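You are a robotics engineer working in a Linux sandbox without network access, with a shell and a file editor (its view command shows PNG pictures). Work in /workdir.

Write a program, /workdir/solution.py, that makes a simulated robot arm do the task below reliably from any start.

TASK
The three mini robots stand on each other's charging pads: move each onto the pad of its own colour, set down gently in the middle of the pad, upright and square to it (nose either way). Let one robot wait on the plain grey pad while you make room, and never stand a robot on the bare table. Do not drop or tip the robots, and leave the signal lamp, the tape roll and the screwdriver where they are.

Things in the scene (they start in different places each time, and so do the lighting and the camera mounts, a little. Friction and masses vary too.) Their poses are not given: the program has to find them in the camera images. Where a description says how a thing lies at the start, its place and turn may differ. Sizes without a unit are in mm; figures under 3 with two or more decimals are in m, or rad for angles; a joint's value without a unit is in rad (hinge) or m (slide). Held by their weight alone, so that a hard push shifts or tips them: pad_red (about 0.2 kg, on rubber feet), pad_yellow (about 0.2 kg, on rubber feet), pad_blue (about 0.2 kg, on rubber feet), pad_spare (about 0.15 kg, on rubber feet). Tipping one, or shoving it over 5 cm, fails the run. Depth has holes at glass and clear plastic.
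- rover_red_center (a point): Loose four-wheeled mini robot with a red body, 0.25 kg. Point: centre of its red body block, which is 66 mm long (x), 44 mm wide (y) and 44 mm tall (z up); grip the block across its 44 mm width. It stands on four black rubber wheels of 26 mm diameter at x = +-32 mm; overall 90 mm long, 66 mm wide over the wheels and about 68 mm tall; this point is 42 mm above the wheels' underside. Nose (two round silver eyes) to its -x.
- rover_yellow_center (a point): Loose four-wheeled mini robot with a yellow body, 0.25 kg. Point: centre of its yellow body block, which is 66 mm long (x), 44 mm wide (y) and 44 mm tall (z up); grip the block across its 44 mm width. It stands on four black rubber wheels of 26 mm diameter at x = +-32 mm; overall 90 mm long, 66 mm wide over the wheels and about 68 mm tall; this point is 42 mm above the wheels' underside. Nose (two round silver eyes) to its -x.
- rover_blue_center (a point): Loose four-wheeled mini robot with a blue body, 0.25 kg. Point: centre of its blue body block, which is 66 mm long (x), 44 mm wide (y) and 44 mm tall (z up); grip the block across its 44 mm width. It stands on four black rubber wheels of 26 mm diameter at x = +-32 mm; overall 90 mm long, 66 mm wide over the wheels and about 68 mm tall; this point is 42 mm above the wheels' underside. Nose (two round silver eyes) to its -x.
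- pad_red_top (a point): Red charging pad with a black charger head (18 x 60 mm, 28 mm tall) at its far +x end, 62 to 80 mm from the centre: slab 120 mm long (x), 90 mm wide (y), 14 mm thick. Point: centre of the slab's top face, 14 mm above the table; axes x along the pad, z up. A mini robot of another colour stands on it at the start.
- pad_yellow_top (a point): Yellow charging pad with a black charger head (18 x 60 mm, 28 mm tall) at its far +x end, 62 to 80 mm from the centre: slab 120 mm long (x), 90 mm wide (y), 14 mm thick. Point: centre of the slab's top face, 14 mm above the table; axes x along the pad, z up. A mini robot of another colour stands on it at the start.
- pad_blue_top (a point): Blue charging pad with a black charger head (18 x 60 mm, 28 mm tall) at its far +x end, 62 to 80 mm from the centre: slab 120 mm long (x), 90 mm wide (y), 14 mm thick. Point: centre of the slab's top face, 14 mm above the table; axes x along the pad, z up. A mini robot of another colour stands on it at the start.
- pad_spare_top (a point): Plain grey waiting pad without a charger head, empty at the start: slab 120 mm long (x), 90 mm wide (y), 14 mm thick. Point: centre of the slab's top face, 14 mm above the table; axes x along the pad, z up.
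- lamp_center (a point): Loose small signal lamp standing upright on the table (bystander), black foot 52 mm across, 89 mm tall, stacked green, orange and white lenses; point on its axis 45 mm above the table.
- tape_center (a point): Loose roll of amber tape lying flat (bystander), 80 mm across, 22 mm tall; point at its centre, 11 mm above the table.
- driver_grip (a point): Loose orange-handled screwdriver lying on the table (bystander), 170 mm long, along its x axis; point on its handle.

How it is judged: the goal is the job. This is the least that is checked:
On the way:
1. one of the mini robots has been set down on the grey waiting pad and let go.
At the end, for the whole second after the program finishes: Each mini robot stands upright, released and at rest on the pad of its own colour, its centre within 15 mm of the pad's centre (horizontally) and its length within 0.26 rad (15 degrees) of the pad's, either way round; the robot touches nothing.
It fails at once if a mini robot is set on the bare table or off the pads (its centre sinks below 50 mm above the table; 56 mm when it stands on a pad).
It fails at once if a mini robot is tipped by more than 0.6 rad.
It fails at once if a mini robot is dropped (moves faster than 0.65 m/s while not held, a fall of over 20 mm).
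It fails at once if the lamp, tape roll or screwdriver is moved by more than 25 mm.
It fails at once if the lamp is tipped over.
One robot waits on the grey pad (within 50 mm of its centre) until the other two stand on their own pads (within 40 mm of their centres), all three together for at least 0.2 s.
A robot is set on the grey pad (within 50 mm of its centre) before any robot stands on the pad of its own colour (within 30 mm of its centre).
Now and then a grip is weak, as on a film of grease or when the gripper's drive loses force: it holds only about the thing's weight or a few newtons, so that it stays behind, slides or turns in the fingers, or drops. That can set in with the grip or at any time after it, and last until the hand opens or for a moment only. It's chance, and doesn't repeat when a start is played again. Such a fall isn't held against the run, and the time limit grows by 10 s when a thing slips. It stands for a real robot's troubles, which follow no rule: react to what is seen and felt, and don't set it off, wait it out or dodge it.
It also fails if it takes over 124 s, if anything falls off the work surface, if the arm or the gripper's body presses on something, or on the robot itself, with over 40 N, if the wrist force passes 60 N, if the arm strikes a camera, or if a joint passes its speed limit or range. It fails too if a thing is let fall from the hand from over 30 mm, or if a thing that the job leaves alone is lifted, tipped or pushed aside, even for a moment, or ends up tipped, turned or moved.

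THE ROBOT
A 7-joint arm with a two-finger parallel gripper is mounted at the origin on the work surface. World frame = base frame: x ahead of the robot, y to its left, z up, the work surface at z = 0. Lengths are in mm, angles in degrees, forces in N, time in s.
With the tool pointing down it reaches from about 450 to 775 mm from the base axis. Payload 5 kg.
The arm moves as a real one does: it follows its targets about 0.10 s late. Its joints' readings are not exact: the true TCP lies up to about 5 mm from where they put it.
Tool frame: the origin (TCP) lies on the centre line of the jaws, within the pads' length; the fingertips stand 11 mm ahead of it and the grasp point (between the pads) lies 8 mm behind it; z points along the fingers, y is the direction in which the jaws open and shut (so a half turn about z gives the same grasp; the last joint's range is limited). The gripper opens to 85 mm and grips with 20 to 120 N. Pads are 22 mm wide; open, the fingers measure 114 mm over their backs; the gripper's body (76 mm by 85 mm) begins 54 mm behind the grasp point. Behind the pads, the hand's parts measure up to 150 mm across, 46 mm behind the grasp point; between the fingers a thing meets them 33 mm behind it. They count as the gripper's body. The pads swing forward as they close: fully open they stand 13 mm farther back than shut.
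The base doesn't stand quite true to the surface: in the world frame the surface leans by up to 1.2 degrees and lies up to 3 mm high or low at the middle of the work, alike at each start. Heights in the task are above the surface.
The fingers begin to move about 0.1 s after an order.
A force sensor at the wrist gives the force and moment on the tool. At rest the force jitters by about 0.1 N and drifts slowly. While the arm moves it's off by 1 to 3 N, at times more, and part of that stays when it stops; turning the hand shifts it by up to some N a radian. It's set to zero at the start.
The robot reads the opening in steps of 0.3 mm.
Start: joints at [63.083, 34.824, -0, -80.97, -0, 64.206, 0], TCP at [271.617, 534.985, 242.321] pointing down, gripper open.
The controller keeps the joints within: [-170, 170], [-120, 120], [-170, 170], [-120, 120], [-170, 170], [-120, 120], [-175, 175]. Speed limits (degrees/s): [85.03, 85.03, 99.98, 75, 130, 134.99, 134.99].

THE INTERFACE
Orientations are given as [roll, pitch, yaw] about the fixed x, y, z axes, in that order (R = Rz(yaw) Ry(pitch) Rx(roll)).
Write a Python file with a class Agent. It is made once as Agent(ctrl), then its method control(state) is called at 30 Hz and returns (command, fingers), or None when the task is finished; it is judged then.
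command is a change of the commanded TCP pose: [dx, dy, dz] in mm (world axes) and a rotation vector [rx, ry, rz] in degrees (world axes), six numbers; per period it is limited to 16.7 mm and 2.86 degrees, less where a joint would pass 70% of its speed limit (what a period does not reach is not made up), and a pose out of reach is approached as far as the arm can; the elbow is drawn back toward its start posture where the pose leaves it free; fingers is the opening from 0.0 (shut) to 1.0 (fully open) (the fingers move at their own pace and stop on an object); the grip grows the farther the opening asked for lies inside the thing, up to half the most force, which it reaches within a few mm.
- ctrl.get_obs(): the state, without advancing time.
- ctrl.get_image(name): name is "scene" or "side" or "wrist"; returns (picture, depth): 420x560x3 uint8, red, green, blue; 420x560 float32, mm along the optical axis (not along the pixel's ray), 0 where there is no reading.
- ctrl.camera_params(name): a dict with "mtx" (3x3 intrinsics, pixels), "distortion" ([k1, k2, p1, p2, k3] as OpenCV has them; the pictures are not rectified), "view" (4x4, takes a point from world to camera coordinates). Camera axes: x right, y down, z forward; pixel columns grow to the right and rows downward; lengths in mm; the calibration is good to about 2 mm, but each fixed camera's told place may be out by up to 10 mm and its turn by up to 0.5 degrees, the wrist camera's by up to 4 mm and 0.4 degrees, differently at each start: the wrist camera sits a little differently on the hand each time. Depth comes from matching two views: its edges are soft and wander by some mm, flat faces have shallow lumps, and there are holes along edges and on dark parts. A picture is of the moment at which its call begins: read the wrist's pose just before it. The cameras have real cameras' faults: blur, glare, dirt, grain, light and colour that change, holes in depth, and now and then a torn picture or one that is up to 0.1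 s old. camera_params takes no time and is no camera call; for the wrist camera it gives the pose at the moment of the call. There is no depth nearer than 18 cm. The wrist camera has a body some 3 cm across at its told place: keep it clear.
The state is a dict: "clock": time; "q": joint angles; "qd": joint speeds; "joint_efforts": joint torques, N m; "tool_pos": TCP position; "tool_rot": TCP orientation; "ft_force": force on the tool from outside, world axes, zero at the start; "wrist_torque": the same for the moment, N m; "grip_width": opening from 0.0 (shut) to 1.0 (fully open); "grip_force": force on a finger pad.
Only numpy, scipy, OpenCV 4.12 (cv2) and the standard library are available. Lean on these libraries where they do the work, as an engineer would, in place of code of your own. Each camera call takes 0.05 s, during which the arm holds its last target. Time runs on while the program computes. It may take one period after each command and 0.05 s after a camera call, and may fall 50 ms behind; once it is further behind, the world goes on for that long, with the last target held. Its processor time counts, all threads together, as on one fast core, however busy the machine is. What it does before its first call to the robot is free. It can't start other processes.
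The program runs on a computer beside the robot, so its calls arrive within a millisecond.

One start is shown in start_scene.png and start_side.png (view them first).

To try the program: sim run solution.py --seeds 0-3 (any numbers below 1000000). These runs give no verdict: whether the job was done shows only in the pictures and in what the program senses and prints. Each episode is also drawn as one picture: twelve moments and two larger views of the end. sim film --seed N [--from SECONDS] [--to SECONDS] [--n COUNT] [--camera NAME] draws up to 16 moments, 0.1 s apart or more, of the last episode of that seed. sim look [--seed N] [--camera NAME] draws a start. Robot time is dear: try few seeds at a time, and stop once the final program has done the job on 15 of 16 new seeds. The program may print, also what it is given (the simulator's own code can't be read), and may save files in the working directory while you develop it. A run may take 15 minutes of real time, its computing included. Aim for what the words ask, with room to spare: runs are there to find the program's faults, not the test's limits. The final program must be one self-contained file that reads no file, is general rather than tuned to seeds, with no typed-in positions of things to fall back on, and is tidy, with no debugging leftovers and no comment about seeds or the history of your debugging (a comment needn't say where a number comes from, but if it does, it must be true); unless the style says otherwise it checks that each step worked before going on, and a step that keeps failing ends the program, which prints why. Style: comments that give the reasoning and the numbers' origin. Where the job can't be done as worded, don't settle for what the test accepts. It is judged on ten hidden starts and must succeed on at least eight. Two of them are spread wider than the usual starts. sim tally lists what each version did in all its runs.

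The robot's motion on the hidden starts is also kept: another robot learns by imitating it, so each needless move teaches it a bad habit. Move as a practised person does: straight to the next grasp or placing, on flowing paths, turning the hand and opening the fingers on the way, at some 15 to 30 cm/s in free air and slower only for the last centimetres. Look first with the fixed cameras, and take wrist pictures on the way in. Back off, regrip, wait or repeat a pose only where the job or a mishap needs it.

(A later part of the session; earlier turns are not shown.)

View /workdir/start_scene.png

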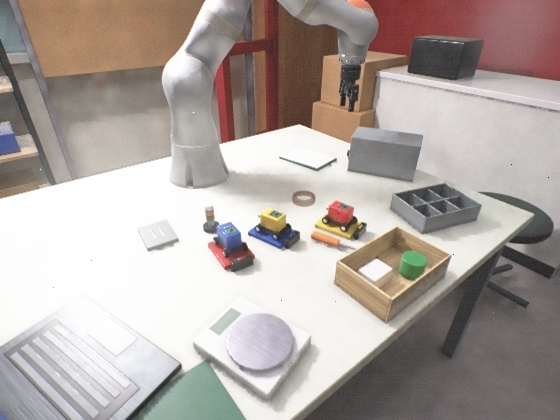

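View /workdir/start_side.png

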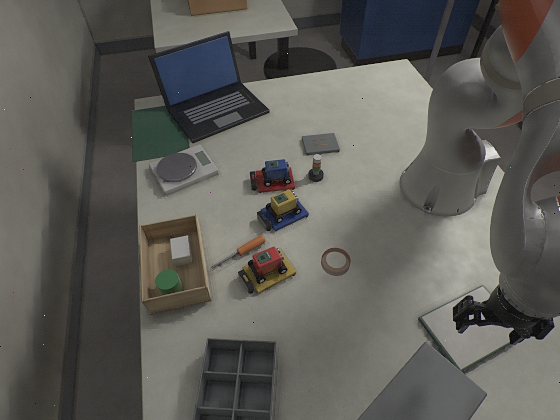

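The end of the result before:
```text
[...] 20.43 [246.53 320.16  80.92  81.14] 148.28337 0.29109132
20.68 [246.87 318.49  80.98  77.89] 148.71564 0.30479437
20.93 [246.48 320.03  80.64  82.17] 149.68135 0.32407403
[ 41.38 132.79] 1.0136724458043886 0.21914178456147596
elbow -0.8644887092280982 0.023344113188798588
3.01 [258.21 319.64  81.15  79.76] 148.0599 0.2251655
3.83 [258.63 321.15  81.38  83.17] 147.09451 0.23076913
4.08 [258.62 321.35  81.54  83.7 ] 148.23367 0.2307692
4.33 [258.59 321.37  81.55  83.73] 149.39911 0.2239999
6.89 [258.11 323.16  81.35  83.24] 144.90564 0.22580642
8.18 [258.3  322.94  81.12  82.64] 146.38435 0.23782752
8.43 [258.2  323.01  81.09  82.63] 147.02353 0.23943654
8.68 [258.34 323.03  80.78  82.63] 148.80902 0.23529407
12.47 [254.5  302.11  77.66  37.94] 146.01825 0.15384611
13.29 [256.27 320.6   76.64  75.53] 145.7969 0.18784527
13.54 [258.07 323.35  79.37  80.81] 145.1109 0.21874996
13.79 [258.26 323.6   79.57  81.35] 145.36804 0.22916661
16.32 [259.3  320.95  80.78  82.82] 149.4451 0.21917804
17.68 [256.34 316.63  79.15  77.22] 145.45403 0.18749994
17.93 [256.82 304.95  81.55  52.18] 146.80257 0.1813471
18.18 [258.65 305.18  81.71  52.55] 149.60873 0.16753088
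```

```bash
cd /workdir; cat > solution.py <<'E'
"""Move three mini robots ("rovers") onto the charging pads of their own colours.

The rovers start on each other's pads, which for three is always one cycle. So
four transfers do it: one rover to the grey pad, the other two each into the pad
that has just come free, and the waiting one last.

The fixed cameras give the layout to a centimetre or two. Wrist pictures taken
on the way in refine each grasp and each placing, and one taken on the way out
checks the result. Units are mm, s, N and radians; "height" is above the table.
"""
import copy
import itertools
from collections import deque
from dataclasses import dataclass, field, replace

import cv2
import numpy as np
from scipy.spatial.transform import Rotation

cv2.setNumThreads(1)        # all threads' time counts, so more of them gain nothing

# Sizes from the task description.
COLOURS = ("red", "yellow", "blue")
SPARE = "grey"
PAD_SIZE = (120.0, 90.0)
PAD_HEIGHT = 14.0
CHARGER_HEIGHT = 28.0
BODY_SIZE = (66.0, 44.0)
BODY_TOP = 64.0             # above the wheels' underside: centre at 42 plus half of 44
ROVER_SIZE = (90.0, 66.0)
ROVER_HEIGHT = 68.0
LAMP_HEIGHT = 89.0
FULL_OPENING = 85.0
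FINGERTIPS = 11.0           # ahead of the TCP

# The TCP goes this far below the body's top. The pads then lie wholly on the
# body, the fingertips stay above the wheels, and the palm is 11 mm clear.
GRIP_DEPTH = 26.0

# Hue ranges in degrees, measured in white-balanced pictures. They leave out
# the screwdriver's orange (about 18) and most of the wooden tray (25 to 44).
HUES = {"red": (-20, 11), "yellow": (41, 66), "blue": (200, 250)}
# The stated reach of 450 to 775 mm, widened for camera error and a thing's size.
WORK_RADII = (330.0, 830.0)


class Failure(Exception):
    """A step keeps failing; the message says which and why."""


@dataclass
class Spot:
    """A rectangular top face in the world frame; `slope` is (dz/dx, dz/dy)."""
    xy: np.ndarray
    yaw: float
    z: float = 0.0
    quality: float = 0.0
    slope: np.ndarray = field(default_factory=lambda: np.zeros(2))


def half_turn(angle):
    """Wrap to +-90 degrees: rovers, pads and the hand are alike after a half turn."""
    return (angle + np.pi / 2) % np.pi - np.pi / 2


def turn(yaw):
    return np.array([[np.cos(yaw), -np.sin(yaw)], [np.sin(yaw), np.cos(yaw)]])


def distance(a, b):
    return float(np.linalg.norm(a.xy - b.xy))


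def misalignment(a, b):
    return abs(half_turn(a.yaw - b.yaw))


def blend(a, b):
    """The mean of two sightings of one thing."""
    return Spot((a.xy + b.xy) / 2, a.yaw + half_turn(b.yaw - a.yaw) / 2, (a.z + b.z) / 2,
                max(a.quality, b.quality), (a.slope + b.slope) / 2)


def in_work_area(x, y):
    radius = np.hypot(x, y)
    return (radius > WORK_RADII[0]) & (radius < WORK_RADII[1]) & (x > 100)


# ---------------------------------------------------------------------------
# Perception
# ---------------------------------------------------------------------------
class Lens:
    """A camera's intrinsics, with the tables that need computing only once."""

    def __init__(self, params, shape=(420, 560)):
        self.mtx = np.asarray(params["mtx"], float)
        self.maps = cv2.initUndistortRectifyMap(
            self.mtx, np.asarray(params["distortion"], float), None, self.mtx,
            shape[::-1], cv2.CV_32FC1)
        rows, cols = np.indices(shape)
        self.rays = (np.dstack([cols, rows, np.ones(shape)])
                     @ np.linalg.inv(self.mtx).T).astype(np.float32)


class View:
    """One picture, rectified, with every pixel's height above the table.

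    The table plane is fitted in the picture itself, so that heights are free
    of the table's lean and of the error in the camera's told pose.
    """

    def __init__(self, lens, pose, rgb, depth):
        self.mtx, self.pose = lens.mtx, np.asarray(pose, float)
        self.rgb = cv2.remap(rgb, *lens.maps, cv2.INTER_LINEAR)
        depth = cv2.remap(depth, *lens.maps, cv2.INTER_NEAREST)
        self.valid = depth > 0
        self.points = cv2.transform(lens.rays * depth[..., None], np.linalg.inv(self.pose)[:3])
        plane, self.white = self._fit_table()
        self._measure_from(plane)
        self._hsv = None

    def _fit_table(self):
        """Return the plane z = ax + by + c and the table's colour."""
        points, rgb = self.points[::6, ::6], self.rgb[::6, ::6]
        near = (self.valid[::6, ::6] & (np.abs(points[..., 2]) < 60)
                & (np.hypot(points[..., 0], points[..., 1]) < 900) & (points[..., 0] > 100))
        if near.sum() < 200:
            # A spoilt picture: nothing will be found in it, and another is taken.
            self.valid[:] = False
            return np.zeros(3), np.full(3, 255.0)
        points, rgb = points[near].astype(float), rgb[near]
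        design = np.c_[points[:, :2], np.ones(len(points))]
        # Things only ever stand on the table, so start from the low side, and
        # narrow the band down to twice the fixed cameras' depth noise of 2 mm.
        error = points[:, 2] - np.percentile(points[:, 2], 30)
        for band in (9, 6, 5, 4, 4):
            on_table = np.abs(error) < max(band, np.percentile(np.abs(error), 10))
            plane = np.linalg.lstsq(design[on_table], points[on_table, 2], rcond=None)[0]
            error = points[:, 2] - design @ plane
        return plane, np.maximum(np.median(rgb[on_table], axis=0), 1)

    def _measure_from(self, plane):
        self.plane = plane
        self.height = cv2.transform(self.points, np.array([[-plane[0], -plane[1], 1, -plane[2]]]))
        self.height[~self.valid] = np.nan

    def measured_from(self, plane):
        """The same picture with heights taken from another plane."""
        other = copy.copy(self)
        other._measure_from(plane)
        return other

    def plane_z(self, xy):
        return float(self.plane @ [xy[0], xy[1], 1.0])

    def coloured(self, colour):
        """Mask of the pixels of a colour, with the off-white table as white reference."""
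        if self._hsv is None:
            balanced = cv2.transform(cv2.blur(self.rgb, (3, 3)).astype(np.float32),
                                     np.diag(1 / self.white))
            self._hsv = cv2.split(cv2.cvtColor(balanced, cv2.COLOR_RGB2HSV))
        hue, saturation, value = self._hsv
        low, high = HUES[colour]
        inside = (hue >= low % 360) | (hue <= high) if low < 0 else (hue >= low) & (hue <= high)
        # Glare pales the paint, so the saturation asked for is only just above the greys'.
        return inside & (saturation > 0.2) & (value > 0.1)

    def from_above(self, image, level, centre, yaw, cell, shape):
        """Resample an image on the plane at height `level`, on a turned grid."""
        grid = np.eye(3)
        grid[:2, :2] = turn(yaw) * cell
        grid[:2, 2] = centre - grid[:2, :2] @ ((np.array(shape) - 1) / 2)
        world = np.array([[1, 0, 0], [0, 1, 0], self.plane + [0, 0, level], [0, 0, 1]])
        homography = self.mtx @ self.pose[:3] @ world @ grid
        return cv2.warpPerspective(image, homography, shape,
                                   flags=cv2.INTER_LINEAR | cv2.WARP_INVERSE_MAP), grid

    def fit_face(self, votes, level, size, guess, reach, yaw_span, cell, surround=0.0):
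        """Place a rectangle of known size so that it covers the most votes.

        A pixel votes +1 if it shows the face, -1 if its ray passes the face's
        level freely and 0 if it can't tell, so a partly hidden face still fits.
        `surround` also asks for a free band of that width all round. The
        quality is the mean vote: near 1 for a face wholly and cleanly seen.
        """
        box = tuple(int(round(s / cell)) | 1 for s in size)
        outer = tuple(b + 2 * int(round(surround / cell)) for b in box)
        left, top = outer[0] // 2, outer[1] // 2

        def best_at(centre, yaw, reach):
            margin = 2 * int(np.ceil(reach / cell))
            plan, grid = self.from_above(votes, level, centre, yaw, cell,
                                         (outer[0] + margin, outer[1] + margin))
            score = cv2.blur(plan, box)
            if surround:
                share = np.prod(box) / np.prod(outer)
                band = (cv2.blur(plan, outer) - share * score) / (1 - share)
                score = np.minimum(score, -band)
            # Depth edges wander, which flattens the peak; blurring finds its middle.
            score = cv2.GaussianBlur(score, (0, 0), 1.5)
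            _, peak, _, (i, j) = cv2.minMaxLoc(score[top:-top, left:-left])
            return Spot((grid @ [i + left, j + top, 1])[:2], yaw, quality=peak)

        coarse = max((best_at(guess.xy, guess.yaw + d, reach) for d in np.arange(-yaw_span, yaw_span + 0.01, 0.12)),
                     key=lambda spot: spot.quality)
        # The peak over yaw is flat too: take the top of a parabola through it.
        turns = np.linspace(-0.12, 0.12, 7)
        scores = [best_at(coarse.xy, coarse.yaw + d, 5 * cell).quality for d in turns]
        fine = np.linspace(-0.12, 0.12, 49)
        yaw = coarse.yaw + fine[np.polyval(np.polyfit(turns, scores, 2), fine).argmax()]
        best = best_at(coarse.xy, yaw, 5 * cell)
        return replace(best, z=self.plane_z(best.xy) + level, slope=self.plane[:2])

    def pad_votes(self):
        """A pad's top is told from the table at half its height; higher things hide it."""
        table = self.height < PAD_HEIGHT / 2
        return ((self.height < PAD_HEIGHT + 6) & ~table).astype(np.float32) - table

    def top_votes(self, level, tolerance):
        below = self.height < level - tolerance
        return ((self.height < level + tolerance) & ~below).astype(np.float32) - below

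    def find_body(self, colour, near=None, reach=None):
        """Rough centre of a rover's body, however it lies; z is the height of its top.

        From above the body is a solid patch of colour higher than any pad. The
        tray's walls, whose hue is close to yellow, are thin and cover far less.
        """
        mask = self.coloured(colour) & (self.height > CHARGER_HEIGHT + 4) & (self.height < 110)
        xy, heights = self.points[mask][:, :2], self.height[mask]
        keep = in_work_area(*xy.T) if near is None else np.linalg.norm(xy - near, axis=1) < reach
        xy, heights = xy[keep], heights[keep]
        if len(xy) < 20:
            return None
        cell, origin = 6.0, xy.min(axis=0) - 60
        index = ((xy - origin) / cell).astype(int)
        cover = np.zeros(index.max(axis=0) + 11, np.float32)
        cover[tuple(index.T)] = 1
        cover = cv2.GaussianBlur(cover, (0, 0), BODY_SIZE[1] / 2 / cell)
        peak = origin + cell * (np.array(np.unravel_index(cover.argmax(), cover.shape)) + 0.5)
        heights = heights[np.linalg.norm(xy - peak, axis=1) < 45]
        if len(heights) < 20:
            return None
        top = np.median(heights[heights > np.percentile(heights, 90) - 4])
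        return Spot(peak, 0.0, float(top), float(cover.max()))


def merge(sightings):
    """Combine the fixed cameras' sightings: their mean if they agree, else the clearer."""
    sightings = sorted((s for s in sightings if s), key=lambda s: -s.quality)
    if not sightings:
        return None
    best, other = sightings[0], sightings[-1]
    if distance(best, other) > 40 or other.quality < 0.6 * best.quality:
        return best
    mean = blend(best, other)
    return mean if misalignment(best, other) < 0.3 else replace(mean, yaw=best.yaw)


def survey_rover(views, colour, near=None, reach=None, lowest=0.0):
    """A rover as the fixed cameras see it, its top no lower than the height `lowest`."""
    sightings = []
    for view in views:
        rough = view.find_body(colour, near, reach)
        if rough and rough.quality > 0.12 and rough.z > lowest:
            face = view.fit_face(view.top_votes(rough.z, 12), rough.z, BODY_SIZE, rough, 20, np.pi / 2, 2.0)
            sightings.append(replace(face, quality=rough.quality))
    return merge(sightings)


def survey_layout(views):
    """Return (rovers, pads, name of the pad under each rover), or None if any is not seen."""
    rovers = {c: survey_rover(views, c, lowest=BODY_TOP) for c in COLOURS}
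    if not all(rovers.values()):
        return None

    # Try both other colours under each rover, then take the better of the two cycles.
    fits = {}
    for colour in COLOURS:
        votes = [np.where(v.coloured(colour) & ~(v.height > CHARGER_HEIGHT), 1, np.minimum(v.pad_votes(), 0))
                 for v in views]
        for rover in set(COLOURS) - {colour}:
            fits[rover, colour] = merge(
                view.fit_face(vote, PAD_HEIGHT, PAD_SIZE, rovers[rover], 30, np.pi / 2, 3.0)
                for view, vote in zip(views, votes))
    cycles = [dict(zip(COLOURS, COLOURS[k:] + COLOURS[:k])) for k in (1, 2)]
    under = max(cycles, key=lambda cycle: sum(fits[pair].quality for pair in cycle.items()))
    pads = {colour: fits[rover, colour] for rover, colour in under.items()}
    for rover, colour in under.items():
        rovers[rover].yaw = pads[colour].yaw    # from afar the larger pad shows the direction better

    # The grey pad is the one other slab of a pad's size with bare table round it.
    middle = Spot(np.mean([pad.xy for pad in pads.values()], axis=0), 0.0)
    sightings = []
    for view in views:
        x, y = view.points[..., 0], view.points[..., 1]
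        votes = view.pad_votes()
        votes[~in_work_area(x, y) & (votes > 0)] = 0
        for pad in pads.values():
            votes[np.hypot(x - pad.xy[0], y - pad.xy[1]) < PAD_SIZE[0] / 2] = -1
        sightings.append(view.fit_face(votes, PAD_HEIGHT, PAD_SIZE, middle, WORK_RADII[1], np.pi / 2, 5.0, 20))
    pads[SPARE] = merge(sightings)
    if min(pad.quality for pad in pads.values()) < 0.1:
        return None
    return rovers, pads, under


def survey_clutter(views, rovers):
    """Rows of (x, y, height) for all that stands well above the pads, the rovers apart."""
    rows, cell = [], 12.0
    for view in views:
        # Above 200 mm there is only the arm, and within 250 mm of the origin its base.
        mask = (view.height > CHARGER_HEIGHT + 12) & (view.height < 200)
        xy, heights = view.points[mask][:, :2], view.height[mask]
        keep = (np.hypot(*xy.T) > 250) & (np.hypot(*xy.T) < 900)
        for rover in rovers:
            local = np.abs((xy - rover.xy) @ turn(rover.yaw))
            keep &= np.any(local > np.array(ROVER_SIZE) / 2 + 18, axis=1)
        cells, index, count = np.unique(np.round(xy[keep] / cell) @ [1, 1j],
                                        return_inverse=True, return_counts=True)
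        # Soft depth edges shorten thin things, so each counts as at least the lamp's height.
        tops = np.full(len(cells), LAMP_HEIGHT)
        np.maximum.at(tops, index, heights[keep])
        rows.append(np.c_[cell * cells.real, cell * cells.imag, tops][count >= 3])
    return np.vstack(rows)


def sight_pad(view, guess):
    """A pad in a wrist picture. Under a rover a fifth to a third of it shows."""
    face = view.fit_face(view.pad_votes(), PAD_HEIGHT, PAD_SIZE, guess, 36, 0.36, 1.2)
    return face if face.quality > 0.12 else None


def sight_rover(view, colour, guess):
    """The top of a rover that stands level, in a wrist picture (a clear view gives 0.7)."""
    rough = view.find_body(colour, guess.xy, 90)
    if rough is None:
        return None
    face = view.fit_face(view.top_votes(rough.z, 6), rough.z, BODY_SIZE,
                         replace(guess, xy=rough.xy), 24, 0.48, 1.0)
    return face if face.quality > 0.55 else None


def sight_fallen_rover(view, colour, guess):
    """The top of a rover that may face any way and lean, as with two wheels off a pad."""
    rough = view.find_body(colour, guess.xy, 130)
    if rough is None:
        return None
    mask = view.coloured(colour) & (view.height > rough.z - 30)
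    points = view.points[mask].astype(float)
    points = points[np.linalg.norm(points[:, :2] - rough.xy, axis=1) < 55]
    points = points[::len(points) // 1500 + 1]
    if len(points) < 100:
        return None
    # RANSAC for the largest face that is not steep.
    design = np.c_[points[:, :2], np.ones(len(points))]
    triples = np.random.default_rng(0).integers(len(points), size=(150, 3))
    planes = np.einsum("nij,nj->ni", np.linalg.pinv(design[triples]), points[triples, 2])
    inliers = (np.abs(planes @ design.T - points[:, 2]) < 1.5) & (np.hypot(*planes[:, :2].T) < 0.8)[:, None]
    on_top = inliers[inliers.sum(axis=1).argmax()]
    if on_top.sum() < 50:
        return None
    view = view.measured_from(np.linalg.lstsq(design[on_top], points[on_top, 2], rcond=None)[0])
    face = view.fit_face(view.top_votes(0, 6), 0, BODY_SIZE, rough, 30, np.pi / 2, 1.0)
    return face if face.quality > 0.5 else None


def consensus(sightings):
    """The latest two sightings that agree, blended, or None.

    A picture may be torn or 0.1 s old, and is then wrong by what the hand moved
    meanwhile; two taken at different speeds agree only if both are sound. An
    old one taken on the way down shows things too low, so the higher z is kept.
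    """
    for a, b in itertools.combinations([s for s in reversed(sightings) if s], 2):
        if distance(a, b) < 5 and abs(a.z - b.z) < 4 and misalignment(a, b) < 0.1:
            return replace(blend(a, b), z=max(a.z, b.z))
    return None


class Hold:
    """Where a held rover sits in the hand, from the pattern on its top.

    It is too near for depth, so later pictures are matched with one taken at
    the grasp. Between flat jaws it can only slide in tool x and z and pitch
    about y. `top` is the centre of its top face in the tool frame.
    """
    CELL = 0.5
    PATCH = (113, 77)       # cells: 56 x 38 mm, the top face short of its rounded rim

    def __init__(self, projection, rgb):
        self.projection = projection            # tool frame to pixels
        self.top, self.pitch = np.array([0, 0, -GRIP_DEPTH]), 0.0
        edges = self._edges(rgb)
        # The jaws centre the rover, so the offset at which its symmetric top appears
        # is the camera's sideways error. Mirroring the picture doubles that offset.
        shift, score = self._match(edges, self._patch(edges, self.top, 0.0)[::-1], self.top, 0.0, (1, 12))
        self.top[1] = shift[1] / 2 if score > 0.5 else 0.0
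        self.pattern = self._patch(edges, self.top, 0.0)

    @staticmethod
    def _edges(rgb):
        """Band-pass and normalise the contrast, which takes out glare and shading."""
        image = rgb.astype(np.float32)
        detail = cv2.blur(image, (3, 3)) - cv2.blur(image, (13, 13))
        contrast = cv2.blur(cv2.transform(np.abs(detail), np.full((3, 3), 1 / 3)), (31, 31))
        return detail / (contrast + 2)

    def _patch(self, edges, top, pitch, margin=(0, 0)):
        shape = np.array(self.PATCH) + 2 * np.round(np.array(margin) / self.CELL).astype(int)
        axes = np.array([[np.cos(pitch), 0], [0, 1], [-np.sin(pitch), 0]]) * self.CELL
        face = np.vstack([np.c_[axes, top - axes @ ((shape - 1) / 2)], [0, 0, 1]])
        return cv2.warpPerspective(edges, self.projection @ face, tuple(shape.tolist()),
                                   flags=cv2.INTER_LINEAR | cv2.WARP_INVERSE_MAP)

    def _match(self, edges, pattern, top, pitch, margin):
        """Best shift of the pattern within the supposed top face, and its correlation."""
        scores = cv2.matchTemplate(self._patch(edges, top, pitch, margin), pattern, cv2.TM_CCOEFF_NORMED)
        _, score, _, at = cv2.minMaxLoc(scores)
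        along, across = np.array(at) * self.CELL - margin
        return np.array([along * np.cos(pitch), across, -along * np.sin(pitch)]), score

    def has_moved(self, rgb):
        shift, score = self._match(self._edges(rgb), self.pattern, self.top, self.pitch, (4, 4))
        return score < 0.55 or abs(shift[0]) > 1.0

    def refit(self, rgb):
        """Find the rover anew after it has slid or turned; False if nothing matches."""
        edges, best = self._edges(rgb), (0.0, self.top, self.pitch)

        def search(top, pitch, drops, pitches, margin):
            for drop, tilt in itertools.product(drops, pitches):
                trial = top + [0, 0, drop]
                shift, score = self._match(edges, self.pattern, trial, pitch + tilt, (margin, 0))
                yield score, trial + shift * [1, 0, 1], pitch + tilt

        start = np.array([0, self.top[1], -GRIP_DEPTH])
        best = max(search(start, 0.0, np.arange(0, 37, 9), np.arange(-0.6, 0.61, 0.2), 25), key=lambda b: b[0])
        for drop, tilt in ((5, 0.1), (2.5, 0.05), (1, 0.025)):
            best = max(search(*best[1:], (-drop, 0, drop), (-tilt, 0, tilt), 5), key=lambda b: b[0])
        if best[0] > 0.45:
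            _, self.top, self.pitch = best
        return best[0] > 0.45


# ---------------------------------------------------------------------------
# Motion. A pose is (x, y, z, lean about x, lean about y, yaw), the tool pointing down.
# ---------------------------------------------------------------------------
PERIOD = 1 / 30
CAMERA_TIME = 0.05
LAG = 0.1                   # of the arm and of the fingers
LAG_DELAY, LAG_SPREAD = 0.041, 0.133    # measured: a step starts so late and takes so long
TRAVEL_SPEED = 270.0
LIFT_SPEED = 200.0
TURN_SPEED = 0.9
ELBOW_SPEED = np.radians(46)    # the controller cuts in at 70% of 75 degrees/s
MIN_RADIUS = 440.0              # about the inner edge of the arm's reach
Z = np.array([0, 0, 1.0, 0, 0, 0])


def orientation(pose):
    return Rotation.from_rotvec([pose[3], pose[4], 0]) * Rotation.from_euler("xz", [np.pi, pose[5]])


def elbow_angle(poses):
    """Joint 4, the slowest, for the tool pointing down.

    Links of 420 and 400 mm, and a wrist level with the shoulder when the TCP is
    at z = 72, match the joint readings to about a degree.
    """
    span = poses[..., 0] ** 2 + poses[..., 1] ** 2 + (poses[..., 2] - 72) ** 2
    return np.arccos(np.clip((span - 420 ** 2 - 400 ** 2) / (2 * 420 * 400), -1, 1))


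@dataclass
class Stroke:
    """One smooth shift of the pose: its speed rises as a half cosine, holds, and falls."""
    shift: np.ndarray
    start: float
    duration: float
    ramp: float
    bow: np.ndarray = field(default_factory=lambda: np.zeros(6))    # bulge at half way

    @classmethod
    def at_speed(cls, shift, start, speed, ramp=0.4):
        cruise = max(np.linalg.norm(shift[:3]) / speed, np.linalg.norm(shift[3:]) / TURN_SPEED)
        # A stroke too short to reach the speed keeps the acceleration and shortens its ramps.
        ramp = max(min(ramp, np.sqrt(cruise * ramp)), 0.1)
        return cls(shift, start, max(cruise, ramp) + ramp, ramp)

    @property
    def end(self):
        return self.start + self.duration

    def offset(self, time):
        """The part of the shift done by `time` (one, or an array of them)."""
        def covered(t):
            rise = np.clip(t, 0, self.ramp)
            return (rise - self.ramp / np.pi * np.sin(np.pi * rise / self.ramp)) / 2 + np.maximum(t - self.ramp, 0)

        cruise = self.duration - self.ramp
        share = (covered(time - self.start) - covered(time - self.start - cruise)) / cruise
        return np.multiply.outer(share, self.shift) + np.multiply.outer(4 * share * (1 - share), self.bow)


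class Path:
    """The commanded pose as a sum of strokes.

    Strokes that overlap in time round the corners, and a correction from a
    picture is just one more stroke, so the hand never has to stop for it.
    """

    def __init__(self, pose):
        self.base, self.strokes = pose, []

    def at(self, time):
        return self.base + sum(s.offset(time) for s in self.strokes)

    @property
    def goal(self):
        return self.base + sum(s.shift for s in self.strokes)

    @property
    def end(self):
        return max((s.end for s in self.strokes), default=0.0)

    def add(self, stroke):
        self.strokes.append(stroke)
        return stroke

    def brake(self, time, duration=0.2):
        """Give up the planned strokes and slow to rest from the present velocity."""
        pose = self.at(time)
        velocity = (pose - self.at(time - 0.01)) / 0.01
        # This is the second half of a stroke whose peak speed is the present one.
        stroke = Stroke(velocity * duration, time - duration, 2 * duration, duration)
        self.base, self.strokes = pose - stroke.shift / 2, [stroke]


class Arm:
    """Follows a Path. Methods that take time are generators of (command, fingers)."""

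    def __init__(self, ctrl):
        self.ctrl = ctrl
        self.state = ctrl.get_obs()
        self.sent = np.r_[self.state["tool_pos"], 0, 0, np.radians(self.state["tool_rot"][2])]
        self.path = Path(self.sent.copy())
        self.recent = deque([(-1.0, np.zeros(6))], maxlen=8)    # (time, step) still under way
        self.fingers = FULL_OPENING

    @property
    def now(self):
        return self.ctrl.get_obs()["clock"]

    @property
    def opening(self):
        return self.state["grip_width"] * FULL_OPENING

    @property
    def force_up(self):
        return self.state["ft_force"][2]

    @property
    def rotation(self):
        return Rotation.from_euler("xyz", self.state["tool_rot"], degrees=True)

    def tick(self, lead=0.0):
        """Send one period's step toward where the path will be at its end."""
        now = self.now
        self._make_up_lost_steps()
        step = self.path.at(now + PERIOD + lead) - self.sent
        # Catching up after a picture is kept within 3/4 of what a period allows.
        elbow = abs(elbow_angle(self.sent + step) - elbow_angle(self.sent))
        step /= max(1.0, np.linalg.norm(step[:3]) / 12.5, np.linalg.norm(step[3:]) / 0.0375,
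                    elbow / (1.1 * ELBOW_SPEED * PERIOD))
        before, self.sent = self.sent, self.sent + step
        self.recent.append((now, step))
        spin = (orientation(self.sent) * orientation(before).inv()).as_rotvec(degrees=True)
        yield np.r_[step[:3], spin], self.fingers / FULL_OPENING

    def _make_up_lost_steps(self):
        """The controller silently drops what it can't reach in a period.

        The lag model is good to 1 mm, so a larger gap between the expected and
        the read pose is such a loss, and is taken off what counts as sent.
        """
        times, steps = map(np.array, zip(*self.recent))
        pending = 1 - np.clip((self.state["clock"] - times - LAG_DELAY) / LAG_SPREAD, 0, 1)
        expected = self.sent - pending @ steps
        shift = self.state["tool_pos"] - expected[:3]
        spin = (self.rotation * orientation(expected).inv()).as_rotvec()
        if np.linalg.norm(shift) > 2.0 or np.linalg.norm(spin) > 0.015:
            self.sent = self.sent + 0.3 * np.r_[shift, spin]

    def until(self, time, stop=lambda: False):
        """Follow the path until `time`; True if `stop` came first."""
        while not stop():
            if self.now >= time:
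                return False
            yield from self.tick()
        return True

    def settle(self, stop=lambda: False):
        return (yield from self.until(self.path.end + LAG, stop))

    def halt(self):
        self.path.brake(self.now + PERIOD)
        yield from self.until(self.path.end)

    def stay(self, rise=0.0):
        """On contact: take back the steps that the arm has not yet made."""
        pose = self.sent.copy()
        pose[:3] = self.state["tool_pos"] + [0, 0, rise]
        self.path = Path(pose)

    def move(self, goal, speed):
        """Add a straight stroke, on top of any under way, that makes `goal` the end pose."""
        return self.path.add(Stroke.at_speed(goal - self.path.goal, self.now, speed, 0.3))

    def arc(self, goal, clear_z, least_z, overlap):
        """Plan up, across and down to `goal`, overlapping as far as the way is clear.

        `clear_z` gives the lowest safe TCP z for each of an array of poses. The
        descent begins at most `overlap` s before the end of the stroke across,
        which is returned.
        """
        start = self.path.goal
        across = Stroke.at_speed((goal - start) * (1 - Z), 0.0, TRAVEL_SPEED)

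        # A straight line between far ends may cut inside the reach: bow it out just enough.
        shares = np.linspace(0.05, 0.95, 19)
        line = start[:2] + np.outer(shares, across.shift[:2])
        radii = np.hypot(*line.T)
        lack = (min(MIN_RADIUS, np.hypot(*start[:2]), np.hypot(*goal[:2])) - radii) / (4 * shares * (1 - shares))
        across.bow[:2] = line[radii.argmin()] / radii.min() * max(lack.max(), 0)

        # Moving in or out bends the elbow fast: slow the stroke to what that joint allows.
        times = np.linspace(0, across.duration, 60)
        excess = np.abs(np.diff(elbow_angle(start + across.offset(times)))).max() / times[1] / ELBOW_SPEED
        across.duration = across.ramp + (across.duration - across.ramp) * max(excess, 1.0)

        times = np.linspace(0, across.duration, 60)
        line = start + across.offset(times)
        # Within 3 mm of either end the hand is just going straight up or down.
        off_ends = np.minimum(np.hypot(*(line - start)[:, :2].T), np.hypot(*(line - goal)[:, :2].T)) > 3
        needed = np.where(off_ends, clear_z(line), -np.inf)
        # The spare 5 mm let the strokes overlap instead of meeting at a corner.
        apex = max(needed.max() + 5, start[2], goal[2], least_z)

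        up = Stroke.at_speed((apex - start[2]) * Z, self.now, LIFT_SPEED, 0.3)
        down = Stroke.at_speed((goal[2] - apex) * Z, 0.0, LIFT_SPEED)
        delays = np.arange(0, up.duration + 0.02, 0.02)
        clear = start[2] + up.offset(up.start + delays[:, None] + times)[..., 2] >= needed
        across.start = up.start + delays[clear.all(axis=1).argmax()]
        overlaps = np.linspace(min(overlap, across.duration), 0, 20)
        clear = apex + down.offset(overlaps[:, None] + times - across.duration)[..., 2] >= needed
        down.start = max(across.end - overlaps[clear.all(axis=1).argmax()], up.end - 0.15)
        self.path.strokes += [up, across, down]
        return across


# ---------------------------------------------------------------------------
# The job
# ---------------------------------------------------------------------------
OPEN = BODY_SIZE[1] + 22    # 11 mm a side: room for camera error, yet slim beside the lamp
SHUT = BODY_SIZE[1] - 14    # far enough inside the body for the full 60 N
HANG = BODY_TOP - GRIP_DEPTH    # wheels' underside below the TCP
# The wrist camera is 132 mm behind the TCP and has no depth within 180 mm,
# so it sees a rover's top (at 78) only with the TCP above about 125.
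LOOK_HEIGHT = 165.0
LOWEST_LOOK = 130.0
# Arm and table are stiff (about 70 N/mm, measured), so the touch-down is slow.
# The heights from the wrist camera are good to about 1 mm.
TOUCH_SPEED = 6.0
TOUCH_GAP = 2.5
KNOCK_FORCE = 12.0          # well above the up to 6 N that the sensor shows in free motion
ATTEMPTS = 5


class Agent:
    def __init__(self, ctrl):
        self.ctrl = ctrl
        self.lenses = {name: Lens(ctrl.camera_params(name)) for name in ("side", "scene", "wrist")}
        self.arm = Arm(ctrl)
        self.rovers, self.pads = {}, {}     # top faces, by colour
        self.under = {}                     # the pad that each rover last stood on
        self.table = None                   # plane z = ax + by + c
        self.clutter = None
        self.aligned = False                # whether the layout has had its wrist correction
        self.camera_error = 0.0             # the wrist camera's, along tool y
        self.empty_force = 0.0              # the sensor's z reading with nothing held
        self.approach = None                # stroke toward the next rover, if already begun
        self.todo = deque()
        self.script = self.job()

    def control(self, state):
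        self.arm.state = state
        try:
            return next(self.script, None)
        except Failure as failure:
            print("Stopped:", failure)
            return None

    # ---- The whole job and one transfer ----
    def job(self):
        self.survey()
        self.todo.extend(min(map(self.order, COLOURS), key=self.route_length))
        while self.todo:
            yield from self.transfer(*self.todo.popleft())
        yield from self.arm.settle()
        print("Done: each robot was seen standing on its own pad.")

    def survey(self):
        for _ in range(ATTEMPTS):
            views = [self.look("side"), self.look("scene")]
            layout = survey_layout(views)
            if layout:
                break
        else:
            raise Failure("the fixed cameras do not show three robots and four pads")
        self.rovers, self.pads, self.under = layout
        self.table = np.mean([view.plane for view in views if view.valid.any()], axis=0)
        self.clutter = survey_clutter(views, self.rovers.values())
        for spots, height in ((self.pads, PAD_HEIGHT), (self.rovers, PAD_HEIGHT + BODY_TOP)):
            for spot in spots.values():
                spot.z = self.table_z(spot.xy) + height

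    def order(self, waiter):
        """The (rover, pad) transfers if `waiter` goes to the grey pad."""
        second = self.under[waiter]
        third = self.under[second]
        return [(waiter, SPARE), (second, second), (third, third), (waiter, waiter)]

    def route_length(self, order):
        places = {colour: rover.xy for colour, rover in self.rovers.items()}
        points = [self.arm.sent[:2]]
        for colour, name in order:
            points += [places[colour], self.pads[name].xy]
            places[colour] = self.pads[name].xy
        return np.linalg.norm(np.diff(points, axis=0), axis=1).sum()

    def transfer(self, colour, name):
        """Put a rover on a pad, starting over from wherever it is if a step goes wrong."""
        trouble = None
        for _ in range(ATTEMPTS):
            doubtful = trouble or self.under[colour] == name
            if doubtful or not (yield from self.swoop(colour)):
                yield from self.inspect(colour)
                if self.is_parked(self.rovers[colour], self.pads[name], name):
                    self.under[colour] = name
                    return
                self.arm.move(self.grasp_pose(self.rovers[colour]), LIFT_SPEED)
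            trouble = ((yield from self.grip())
                       or (yield from self.carry(colour, name))
                       or (yield from self.withdraw(colour, name)))
            if not trouble:
                return
            print(f"{colour} robot to {name} pad: {trouble}")
        raise Failure(f"the {colour} robot is not on the {name} pad after {ATTEMPTS} tries: {trouble}")

    @staticmethod
    def is_parked(rover, pad, name):
        """Half of what the task allows; a rover that only waits may use all of it."""
        share = 1.0 if name == SPARE else 0.5
        return (distance(rover, pad) < 15 * share and misalignment(rover, pad) < 0.26 * share
                and abs(rover.z - pad.z - BODY_TOP) < 4)

    # ---- Looking ----
    def look(self, camera):
        pose = self.ctrl.camera_params(camera)["view"]
        return View(self.lenses[camera], pose, *self.ctrl.get_image(camera))

    def glance(self):
        """A wrist picture on the move. The target stands still meanwhile, so lead it a little."""
        yield from self.arm.tick(CAMERA_TIME / 2)
        return self.look("wrist")

    def align_layout(self, guess, seen):
        """Move the layout by the fixed cameras' error, as the first wrist sighting shows it."""
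        shift, rise = seen.xy - guess.xy, seen.z - guess.z
        for spot in [*self.rovers.values(), *self.pads.values()]:
            spot.xy, spot.z = spot.xy + shift, spot.z + rise
        self.table[2] += rise
        self.aligned = True

    # ---- Geometry ----
    def table_z(self, xy):
        return xy[..., :2] @ self.table[:2] + self.table[2]

    def hand_pose(self, face, top, pitch=0.0):
        """The pose that puts the tool-frame point `top` on the centre of a face.

        The hand stands square to the face, but for the `pitch` of a rover that
        has turned in it. A slope within 4 degrees of the table's is taken as that.
        """
        slope = face.slope if np.linalg.norm(face.slope - self.table[:2]) > 0.07 else self.table[:2]
        lean = np.array([slope[1], -slope[0]]) * np.sinc(np.arctan(np.hypot(*slope)) / np.pi) / np.sqrt(1 + slope @ slope)
        # Of the two like grasps take the one with the camera on the outer side, as at the
        # start. That keeps the last joint within a quarter turn of its middle.
        outward = np.arctan2(face.xy[1], face.xy[0]) / 2
        yaw = outward + half_turn(face.yaw - outward)
        pose = np.r_[face.xy, face.z, lean - pitch * np.array([np.sin(yaw), -np.cos(yaw)]), yaw]
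        pose[:3] -= orientation(pose).apply(top)
        return pose

    def grasp_pose(self, rover):
        return self.hand_pose(rover, [0, self.camera_error, -GRIP_DEPTH])

    def placing_pose(self, pad, hold, gap):
        level = replace(pad, z=pad.z + BODY_TOP + gap, slope=self.table[:2])
        return self.hand_pose(level, hold.top, np.clip(hold.pitch, -0.45, 0.45))

    def clear_z(self, held=None):
        """A function giving the lowest safe TCP z at each of an array of poses."""
        outline = np.array(list(itertools.product((-0.5, 0, 0.5), repeat=2))) * ROVER_SIZE
        things = np.vstack([self.clutter] + [
            np.c_[outline @ turn(rover.yaw).T + rover.xy, np.full(len(outline), PAD_HEIGHT + ROVER_HEIGHT)]
            for colour, rover in self.rovers.items() if colour != held])
        # Half sizes of the load or the fingers, plus 20 mm for the fixed cameras' error.
        half_length, half_width = (ROVER_SIZE[0] / 2 if held else 20) + 20, 50 + 20
        # A rover can slide 35 mm in the fingers before it falls; even then it must pass.
        below = HANG + 35 if held else FINGERTIPS + 20

        def lowest(poses):
            away = things[None, :, :2] - poses[:, None, :2]
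            cos, sin = np.cos(poses[:, 5:]), np.sin(poses[:, 5:])
            beneath = ((np.abs(away[..., 0] * cos + away[..., 1] * sin) < half_length)
                       & (np.abs(away[..., 1] * cos - away[..., 0] * sin) < half_width))
            tops = np.where(beneath, things[:, 2], 0).max(axis=1, initial=CHARGER_HEIGHT)
            return self.table_z(poses) + tops + below

        return lowest

    # ---- Steps. Those that can go wrong return what did, or None. ----
    def reach_for(self, colour):
        goal = self.grasp_pose(self.rovers[colour])
        return self.arm.arc(goal, self.clear_z(), self.table_z(goal) + LOOK_HEIGHT, 0.33)

    def swoop(self, colour):
        """Fly to the grasp, correcting it on the way in; False if that had to be broken off."""
        arm, name = self.arm, self.under[colour]
        across, self.approach = self.approach or self.reach_for(colour), None
        rovers, pads = [], []
        # The third picture is a reserve, and the last moment to stop above the rover.
        for moment in (-0.4, -0.17, 0.0):
            yield from arm.until(across.end + moment)
            arm.fingers = OPEN
            view = yield from self.glance()
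            rovers.append(sight_rover(view, colour, self.rovers[colour]))
            pads.append(sight_pad(view, self.pads[name]))
            rover = consensus(rovers)
            if rover or rovers[-1]:
                arm.move(self.grasp_pose(rover or rovers[-1]), 100)
            if rover:
                if not self.aligned:
                    self.align_layout(self.rovers[colour], rover)
                self.rovers[colour] = rover
                self.pads[name] = consensus(pads) or self.pads[name]
                return True
        return False

    def inspect(self, colour):
        """Stop above a rover whose pose is in doubt, and measure it and the pads near it."""
        arm, self.approach = self.arm, None
        yield from arm.halt()
        arm.fingers = OPEN
        guess = self.rovers[colour]
        # A rover that can't be made out may lie off to one side or behind a finger.
        for height in (LOOK_HEIGHT - 15, LOOK_HEIGHT + 35, LOOK_HEIGHT + 85):
            above = replace(guess, z=self.table_z(guess.xy) + height, slope=self.table[:2])
            arm.arc(self.hand_pose(above, np.zeros(3)), self.clear_z(), -np.inf, 0.33)
            yield from arm.settle()
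            views, rovers = [], []
            while len(views) < 3 and not consensus(rovers):
                views.append((yield from self.glance()))
                rovers.append(sight_fallen_rover(views[-1], colour, guess))
            rover = consensus(rovers)
            if rover:
                break
            guess = views[-1].find_body(colour, guess.xy, 300) or guess
        else:
            raise Failure(f"the wrist camera does not find the top of the {colour} robot")
        self.rovers[colour] = rover
        for name, pad in self.pads.items():
            if distance(pad, rover) < PAD_SIZE[1]:
                self.pads[name] = consensus([sight_pad(view, pad) for view in views]) or pad
        if distance(rover, guess) > 10 or misalignment(rover, guess) > 0.2:
            # Too much to put right while coming down round the body: begin it up here.
            goal = self.grasp_pose(rover)
            goal[:3] += orientation(goal).apply([0, 0, goal[2] - arm.path.goal[2]])
            yield from arm.until(arm.move(goal, LIFT_SPEED).end - 0.15)

    def grip(self):
        """Finish the descent and close; the order is given early by the fingers' lag."""
        arm = self.arm
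        if (yield from arm.until(arm.path.end - LAG, lambda: arm.force_up > self.empty_force + KNOCK_FORCE)):
            arm.stay(2.0)
            return "the fingers met something on the way down"
        arm.fingers = SHUT
        deadline = arm.now + 0.7    # closing takes about 0.3 s
        while arm.state["grip_force"] < 30 and arm.now < deadline:
            if arm.opening > BODY_SIZE[1] + 6:
                self.empty_force = arm.force_up
            yield from arm.tick()
        if arm.state["grip_force"] >= 30 and abs(arm.opening - BODY_SIZE[1]) < 4:
            return None
        trouble = f"no firm grip ({arm.opening:.0f} mm, {arm.state['grip_force']:.0f} N)"
        yield from self.release()
        return trouble

    def release(self):
        """Open, and wait until the pads are off the body; the rest happens on the way up."""
        arm = self.arm
        arm.fingers = OPEN
        yield from arm.until(arm.now + 1.0, lambda: arm.opening > BODY_SIZE[1] + 4)
        if arm.opening < BODY_SIZE[1] + 4:
            raise Failure("the fingers do not open")

    def is_lost(self):
        """With the rover gone the fingers close on, toward SHUT."""
        return self.arm.opening < BODY_SIZE[1] - 5

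    def carry(self, colour, name):
        """Lift the held rover, fly it to a pad and set it down."""
        arm = self.arm
        view = self.look("wrist")
        tool = np.eye(4)
        tool[:3, :3], tool[:3, 3] = arm.rotation.as_matrix(), arm.state["tool_pos"]
        hold = Hold(view.mtx @ view.pose[:3] @ tool, view.rgb)
        self.camera_error = hold.top[1]

        across = arm.arc(self.placing_pose(self.pads[name], hold, TOUCH_GAP), self.clear_z(colour), -np.inf, 0.4)
        sightings, pad, slipped = [], None, False
        for moment in (-0.42, -0.17, 0.0):
            if (yield from arm.until(across.end + moment, self.is_lost)):
                break
            view = yield from self.glance()
            sightings.append(sight_pad(view, self.pads[name]))
            pad, slipped = consensus(sightings), hold.has_moved(view.rgb)
            if slipped:
                break
            if pad or sightings[-1]:
                arm.move(self.placing_pose(pad or sightings[-1], hold, TOUCH_GAP), 100)
            if pad:
                self.pads[name] = pad
                break
        if not self.is_lost() and (slipped or not pad):
            yield from self.line_up(colour, name, hold)
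        touched = yield from self.touch_down(self.pads[name], hold)

        if self.is_lost() and not touched:
            yield from self.search(colour)
            return "it slipped out of the fingers"
        yield from self.release()
        self.rovers[colour] = replace(self.pads[name], z=self.pads[name].z + BODY_TOP)
        self.under[colour] = name
        return None

    def line_up(self, colour, name, hold):
        """The rover has moved in the hand, or the pad was not made out: measure both at rest."""
        arm = self.arm
        arm.path.brake(arm.now + PERIOD)
        # Hanging by the fingertips, the rover is still clear of the pad at this gap.
        above = self.placing_pose(self.pads[name], hold, 40)
        if np.linalg.norm((arm.path.goal - above)[:2]) > 15:
            arm.arc(above, self.clear_z(colour), -np.inf, 0.4)
        if (yield from arm.settle(self.is_lost)):
            return
        sightings = []
        while len(sightings) < ATTEMPTS and not consensus(sightings):
            view = yield from self.glance()
            sightings.append(sight_pad(view, self.pads[name]))
        self.pads[name] = consensus(sightings) or self.pads[name]
        # A matched pose is good to a few mm; without one, feel all the way down.
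        gap = 6.0 if hold.refit(view.rgb) else 35.0
        print(f"{colour} robot: lined up anew, {hold.top[2] + GRIP_DEPTH:.0f} mm lower "
              f"and {np.degrees(hold.pitch):.0f} degrees turned in the hand")
        arm.move(self.placing_pose(self.pads[name], hold, gap), 120)

    def touch_down(self, pad, hold):
        """Creep on from the end of the path until the pad bears the rover; True if it does."""
        arm = self.arm

        def knocked():
            return self.is_lost() or arm.force_up > self.empty_force + KNOCK_FORCE

        def borne():
            # The rover's weight shows as -2.5 N; above the empty reading the pad has taken it.
            return self.is_lost() or arm.force_up > self.empty_force + 1.5

        # A weak grip slides instead of pressing, so go no further than 4 mm past the pad.
        depth = arm.path.goal[2] - self.placing_pose(pad, hold, -4.0)[2]
        fast_end = arm.path.end
        arm.path.add(Stroke.at_speed(-depth * Z, fast_end - 0.15, TOUCH_SPEED, 0.15))
        if not (yield from arm.until(fast_end, knocked)):
            yield from arm.settle(borne)
        if self.is_lost():
            return False
        arm.stay(0.2)
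        return True

    def search(self, colour):
        """Find a rover that has slipped out, and note which others it may have struck."""
        arm = self.arm
        lost_at = arm.state["tool_pos"][:2]
        yield from arm.halt()
        yield from arm.until(arm.now + 0.3)     # let it come to rest
        rover = survey_rover([self.look("side"), self.look("scene")], colour, lost_at, 300)
        self.rovers[colour] = rover or replace(self.rovers[colour], xy=lost_at)
        for other in set(COLOURS) - {colour}:
            struck = np.linalg.norm(self.rovers[other].xy - lost_at) < 120 or distance(self.rovers[other], self.rovers[colour]) < 100
            if struck and self.under[other] == other and (other, other) not in self.todo:
                self.todo.append((other, other))

    def withdraw(self, colour, name):
        """Leave for the next rover, checking on the way up how this one stands."""
        arm, pad = self.arm, self.pads[name]
        if self.todo and self.under[self.todo[0][0]] != self.todo[0][1]:
            self.approach = self.reach_for(self.todo[0][0])
        else:
            arm.move(arm.path.goal + (self.table_z(pad.xy) + LOOK_HEIGHT - 15 - arm.path.goal[2]) * Z, LIFT_SPEED)
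        yield from arm.settle(lambda: arm.state["tool_pos"][2] > self.table_z(pad.xy) + LOWEST_LOOK)
        # Rover and pad come from one picture, so its age does not matter; a tear does.
        for _ in range(2):
            view = yield from self.glance()
            rover, seen = sight_rover(view, colour, self.rovers[colour]), sight_pad(view, pad)
            if rover and seen and self.is_parked(rover, seen, name):
                self.rovers[colour].xy = pad.xy + rover.xy - seen.xy
                return None
        return "it was not seen standing square in the middle of the pad"
E
cat >> wrap.py <<'E'
def _tap(name):
    f=globals()[name]
    def g(*a,**k):
        r=f(*a,**k); _L.append('%s=%s'%(name[6:],r)); return r
    globals()[name]=g
_L=[]
for _n in ('sight_pad','sight_rover','sight_fallen_rover'): _tap(_n)
_ip=_A.is_parked
def _isp(r,p,n):
    print('   parked? %s d=%s yaw %.1f dz %.1f'%(n,(r.xy-p.xy)@turn(p.yaw),np.degrees(half_turn(r.yaw-p.yaw)),r.z-p.z)); return _ip(r,p,n)
_A.is_parked=staticmethod(_isp)
_hm=Hold.has_moved
def _hm2(s,rgb):
    sh,sc=s._match(s._edges(rgb),s.pattern,s.top,s.pitch,(4,4)); _L.append('hold %s %.2f'%(sh,sc)); return sc<0.55 or abs(sh[0])>1.0
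_td=_A.touch_down
def _td2(s,pad,hold):
    r=yield from _td(s,pad,hold)
    print('   %.2f touch %s dz %.1f F %.1f empty %.1f camerr %.1f'%(s.arm.now,r,s.arm.state['tool_pos'][2]-s.placing_pose(pad,hold,0)[2],s.arm.force_up,s.empty_force,s.camera_error)); return r
_A.touch_down=_td2
class Agent(_A):
    def __init__(s,c):
        s._n='/workdir/logs/%d.pkl'%_tm.time_ns(); s._f=open(s._n,'wb'); print('LOG',s._n)
        super().__init__(_Ctl(c,s._f))
    def control(s,st):
        r=super().control(st)
        if _L: _pk.dump(('tx',st['clock'],' '.join(_L)),s._f); _L.clear()
        _pk.dump(('st',st,s.arm.sent.copy(),s.arm.fingers),s._f); s._f.flush()
        return r
E
cat >> lg.py <<'E'
def notes(f):
    h=open(f,'rb')
    while True:
        try:e=pickle.load(h)
        except Exception:break
        if e[0]=='tx':print('%.2f'%e[1],e[2])
E
cat > t4.py <<'E'
from lg import *
from solution import *
import time
np.set_printoptions(precision=2)
for f in sorted(glob.glob('logs/*'))[:2]:
    S,I=load(f);last=-9
    for nm,st,p,im,dep in I:
        if nm=='wrist' and st['grip_force']>10:
            t=time.time();v=View(Lens(p),p['view'],im,dep)
            if st['tool_pos'][2]<60:
                T=np.eye(4);T[:3,:3]=Rotation.from_euler('xyz',st['tool_rot'],degrees=True).as_matrix();T[:3,3]=st['tool_pos']
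                t=time.time();h=Hold(v.mtx@v.pose[:3]@T,v.rgb);print('new',h.top,time.time()-t)
            else:
                t=time.time();r=h._match(h._edges(v.rgb),h.pattern,h.top,0,(4,4));t1=time.time();g=copy.copy(h);ok=g.refit(v.rgb);print('   ',r,'%.3f %.3f'%(t1-t,time.time()-t1),ok,g.top,round(g.pitch,3))
        elif nm=='wrist' and st['tool_pos'][2]>140:
            v=View(Lens(p),p['view'],im,dep)
            for c in COLOURS:
                g=Spot(st['tool_pos'][:2],np.radians(st['tool_rot'][2]));t=time.time();a=sight_rover(v,c,g);t1=time.time();b=sight_fallen_rover(v,c,g)
                if a and b:print('R',a.xy,b.xy,'%.3f %.3f %.1f %.1f q%.2f %.2f'%(a.yaw,half_turn(b.yaw),a.z,b.z,a.quality,b.quality),b.slope,'%.3f %.3f'%(t1-t,time.time()-t1))
E
python3 t4.py; sed -i 's/^from p1/from solution/; s/v.table_z/v.plane_z/; s/v.view/v.pose/' t1.py; python3 t1.py | tail -8
```

```text
R [534.91  84.56] [535.39  83.8 ] -0.086 -0.086 79.7 79.9 q0.72 0.72 [0.02 0.01] 0.012 0.009
R [535.53  82.53] [535.75  82.51] -0.070 -0.076 79.4 79.4 q0.72 0.72 [0.01 0.01] 0.004 0.008
R [537.    81.63] [536.25  82.17] -0.094 -0.091 79.3 79.4 q0.73 0.72 [0.01 0.01] 0.004 0.009
new [  0.   -3.5 -26. ] 0.0064849853515625
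    (array([ 0. ,  0.5, -0. ]), 0.9071431756019592) 0.006 0.135 True [  0.   -3.5 -26. ] 0.0
    (array([ 0. ,  0.5, -0. ]), 0.8821765780448914) 0.006 0.136 True [  0.   -3.5 -26. ] 0.0
    (array([ 0. ,  0.5, -0. ]), 0.8718790411949158) 0.006 0.135 True [  0.   -3.5 -26. ] 0.0
R [493.05 -30.36] [492.44 -30.75] 0.100 0.099 77.3 77.3 q0.77 0.77 [0.01 0.  ] 0.004 0.012
R [492.69 -33.  ] [492.64 -32.77] 0.081 0.084 77.2 77.1 q0.75 0.76 [0.01 0.02] 0.004 0.010
new [  0.   -3.5 -26. ] 0.006318569183349609
    (array([ 0. ,  0.5, -0. ]), 0.9229891300201416) 0.005 0.135 True [  0.   -3.5 -26. ] 0.0
    (array([ 0. ,  0.5, -0. ]), 0.86489337682724) 0.006 0.140 True [  0.   -3.5 -26. ] 0.0
    (array([ 0. ,  0.5, -0. ]), 0.8382426500320435) 0.007 0.140 True [  0.   -3.5 -26. ] 0.0
R [ 530.98 -270.6 ] [ 531.4  -270.57] 0.366 0.369 75.7 75.7 q0.72 0.72 [0.01 0.01] 0.004 0.009
R [ 530.54 -272.65] [ 530.59 -272.96] 0.396 0.394 75.3 75.2 q0.77 0.77 [ 0.01 -0.  ] 0.004 0.010
new [  0.   -2.5 -26. ] 0.006318092346191406
    (array([ 0.,  0., -0.]), 0.7590206265449524) 0.007 0.144 True [ -0.5  -2.5 -25. ] 0.0
    (array([ 0.,  0., -0.]), 0.6442671418190002) 0.007 0.141 True [  0.   -2.5 -26. ] 0.0
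    (array([ 0.,  0., -0.]), 0.6450007557868958) 0.006 0.136 True [  0.   -2.5 -26. ] 0.0
R [502.4  346.92] [501.84 346.69] -0.002 -0.001 81.3 81.1 q0.78 0.79 [0.01 0.02] 0.005 0.010
R [503.1  347.47] [503.   347.26] -0.009 -0.011 80.9 80.9 q0.76 0.76 [0.01 0.01] 0.006 0.010
new [  0.   -3.5 -26. ] 0.0059909820556640625
    (array([ 0.,  0., -0.]), 0.7477638125419617) 0.006 0.135 True [  0.   -3.5 -26. ] 0.0
    (array([ 0.,  0., -0.]), 0.7014261484146118) 0.007 0.137 True [  0.   -3.5 -26. ] 0.0
    (array([ 0.,  0., -0.]), 0.710264265537262) 0.006 0.133 True [  0.   -3.5 -26. ] 0.0
R [ 528.77 -268.07] [ 528.29 -268.16] 0.287 0.284 75.4 75.3 q0.77 0.76 [0.01 0.01] 0.005 0.009
R [513.25 229.7 ] [513.7  229.52] -0.314 -0.316 80.6 80.5 q0.74 0.74 [0.01 0.02] 0.004 0.008
R [513.21 228.26] [513.95 228.04] -0.318 -0.316 80.5 80.5 q0.72 0.72 [0.02 0.02] 0.003 0.008
R [514.08 227.46] [513.95 227.66] -0.327 -0.326 80.5 80.3 q0.73 0.73 [0.01 0.01] 0.004 0.009
new [  0.     0.75 -26.  ] 0.006174802780151367
    (array([ 0.,  0., -0.]), 0.9562901258468628) 0.006 0.132 True [  0.     0.75 -26.  ] 0.0
    (array([ 0.,  0., -0.]), 0.9171786904335022) 0.006 0.131 True [  1.     0.75 -27.02] 0.025
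    (array([ 0.,  0., -0.]), 0.8982506394386292) 0.006 0.131 True [  1.     0.75 -27.02] 0.025
R [569.4   72.25] [570.3   71.67] -0.198 -0.191 79.9 79.9 q0.74 0.74 [0.01 0.02] 0.004 0.009
R [572.31 -60.82] [572.18 -60.33] -0.253 -0.256 78.1 78.2 q0.76 0.75 [0.02 0.01] 0.004 0.009
R [571.21 -63.02] [571.29 -62.81] -0.243 -0.246 78.3 78.3 q0.74 0.74 [0.01 0.01] 0.004 0.009
new [  0.   1. -26.] 0.00602412223815918
    (array([ 0.,  0., -0.]), 0.8726534247398376) 0.006 0.133 True [  0.   1. -26.] 0.0
    (array([ 0.,  0., -0.]), 0.8311772346496582) 0.006 0.134 True [  0.   1. -26.] 0.0
    (array([ 0.,  0., -0.]), 0.8366392254829407) 0.006 0.135 True [  0.   1. -26.] 0.0
R [ 522.96 -225.19] [ 522.6  -224.26] 0.062 0.059 75.9 75.7 q0.80 0.80 [0.01 0.01] 0.005 0.009
R [ 522.18 -226.27] [ 521.96 -226.55] 0.059 0.054 75.9 75.8 q0.76 0.76 [0.02 0.  ] 0.005 0.009
new [  0.     0.75 -26.  ] 0.006107330322265625
    (array([ 0.,  0., -0.]), 0.9228495955467224) 0.006 0.135 True [  0.     0.75 -26.  ] 0.0
    (array([ 0. ,  0.5, -0. ]), 0.7885612845420837) 0.007 0.138 True [  0.     0.75 -26.  ] 0.0
    (array([ 0. ,  0.5, -0. ]), 0.702770471572876) 0.006 0.136 True [  0.     0.75 -26.  ] 0.0
R [564.87 -64.06] [564.7 -63.8] -0.321 -0.316 77.9 77.8 q0.78 0.77 [ 0.02 -0.  ] 0.005 0.009
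R [569.81  72.37] [570.14  72.94] -0.186 -0.186 80.0 80.0 q0.76 0.75 [0.01 0.04] 0.004 0.009
R [570.92  74.46] [570.37  74.11] -0.199 -0.201 79.6 79.6 q0.73 0.72 [0.01 0.02] 0.004 0.009
new [  0.   1. -26.] 0.006960630416870117
    (array([ 0.5, -0.5, -0. ]), 0.7746352553367615) 0.006 0.138 True [  1.5    1.   -27.49] 0.025
    (array([ 0.5, -0.5, -0. ]), 0.7523595690727234) 0.006 0.136 True [  1.5    1.   -27.49] 0.025
    (array([ 0.5, -0.5, -0. ]), 0.745895504951477) 0.007 0.132 True [  1.5   1.  -27.5] 0.0
R [ 525.94 -225.44] [ 526.02 -224.61] 0.180 0.179 75.9 76.0 q0.75 0.75 [0.01 0.02] 0.004 0.010
0.021 0.207 {'red': 'yellow', 'yellow': 'blue', 'blue': 'red'}
    red [ 562. -273.] -12 85 q0.49    yel [ 672. -111.] 1 84 q0.49    blu [506.  20.] -16 83 q0.58    yel [ 561. -275.] -12 23 q0.50    blu [ 675. -112.] 1 21 q0.50    red [508.  15.] -16 20 q0.46    gre [488. 168.] 9 21 q0.71
0.017 0.204 {'red': 'yellow', 'yellow': 'blue', 'blue': 'red'}
    red [571. 163.] 14 77 q0.54    yel [ 375. -302.] -6 69 q0.39    blu [589. -79.] -12 73 q0.58    yel [585. 150.] 14 14 q0.69    blu [ 389. -316.] -6 3 q0.35    red [594. -82.] -12 10 q0.46    gre [544. 287.] 14 14 q0.67
0.020 0.185 {'red': 'yellow', 'yellow': 'blue', 'blue': 'red'}
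    red [ 553. -179.] 14 66 q0.46    yel [622. 174.] -14 73 q0.54    blu [ 477. -322.] 9 62 q0.55    yel [ 557. -171.] 14 -7 q0.43    blu [617. 171.] -14 10 q0.41    red [ 477. -322.] 9 0 q0.45    gre [473.  65.] 9 6 q0.70
0.019 0.185 {'red': 'yellow', 'yellow': 'blue', 'blue': 'red'}
    red [ 611. -123.] -5 78 q0.49    yel [622. 175.] -8 78 q0.48    blu [489.  59.] 10 75 q0.55    yel [ 610. -126.] -5 14 q0.47    blu [626. 174.] -8 16 q0.52    red [494.  58.] 10 13 q0.62    gre [ 353. -321.] -3 9 q0.67
```

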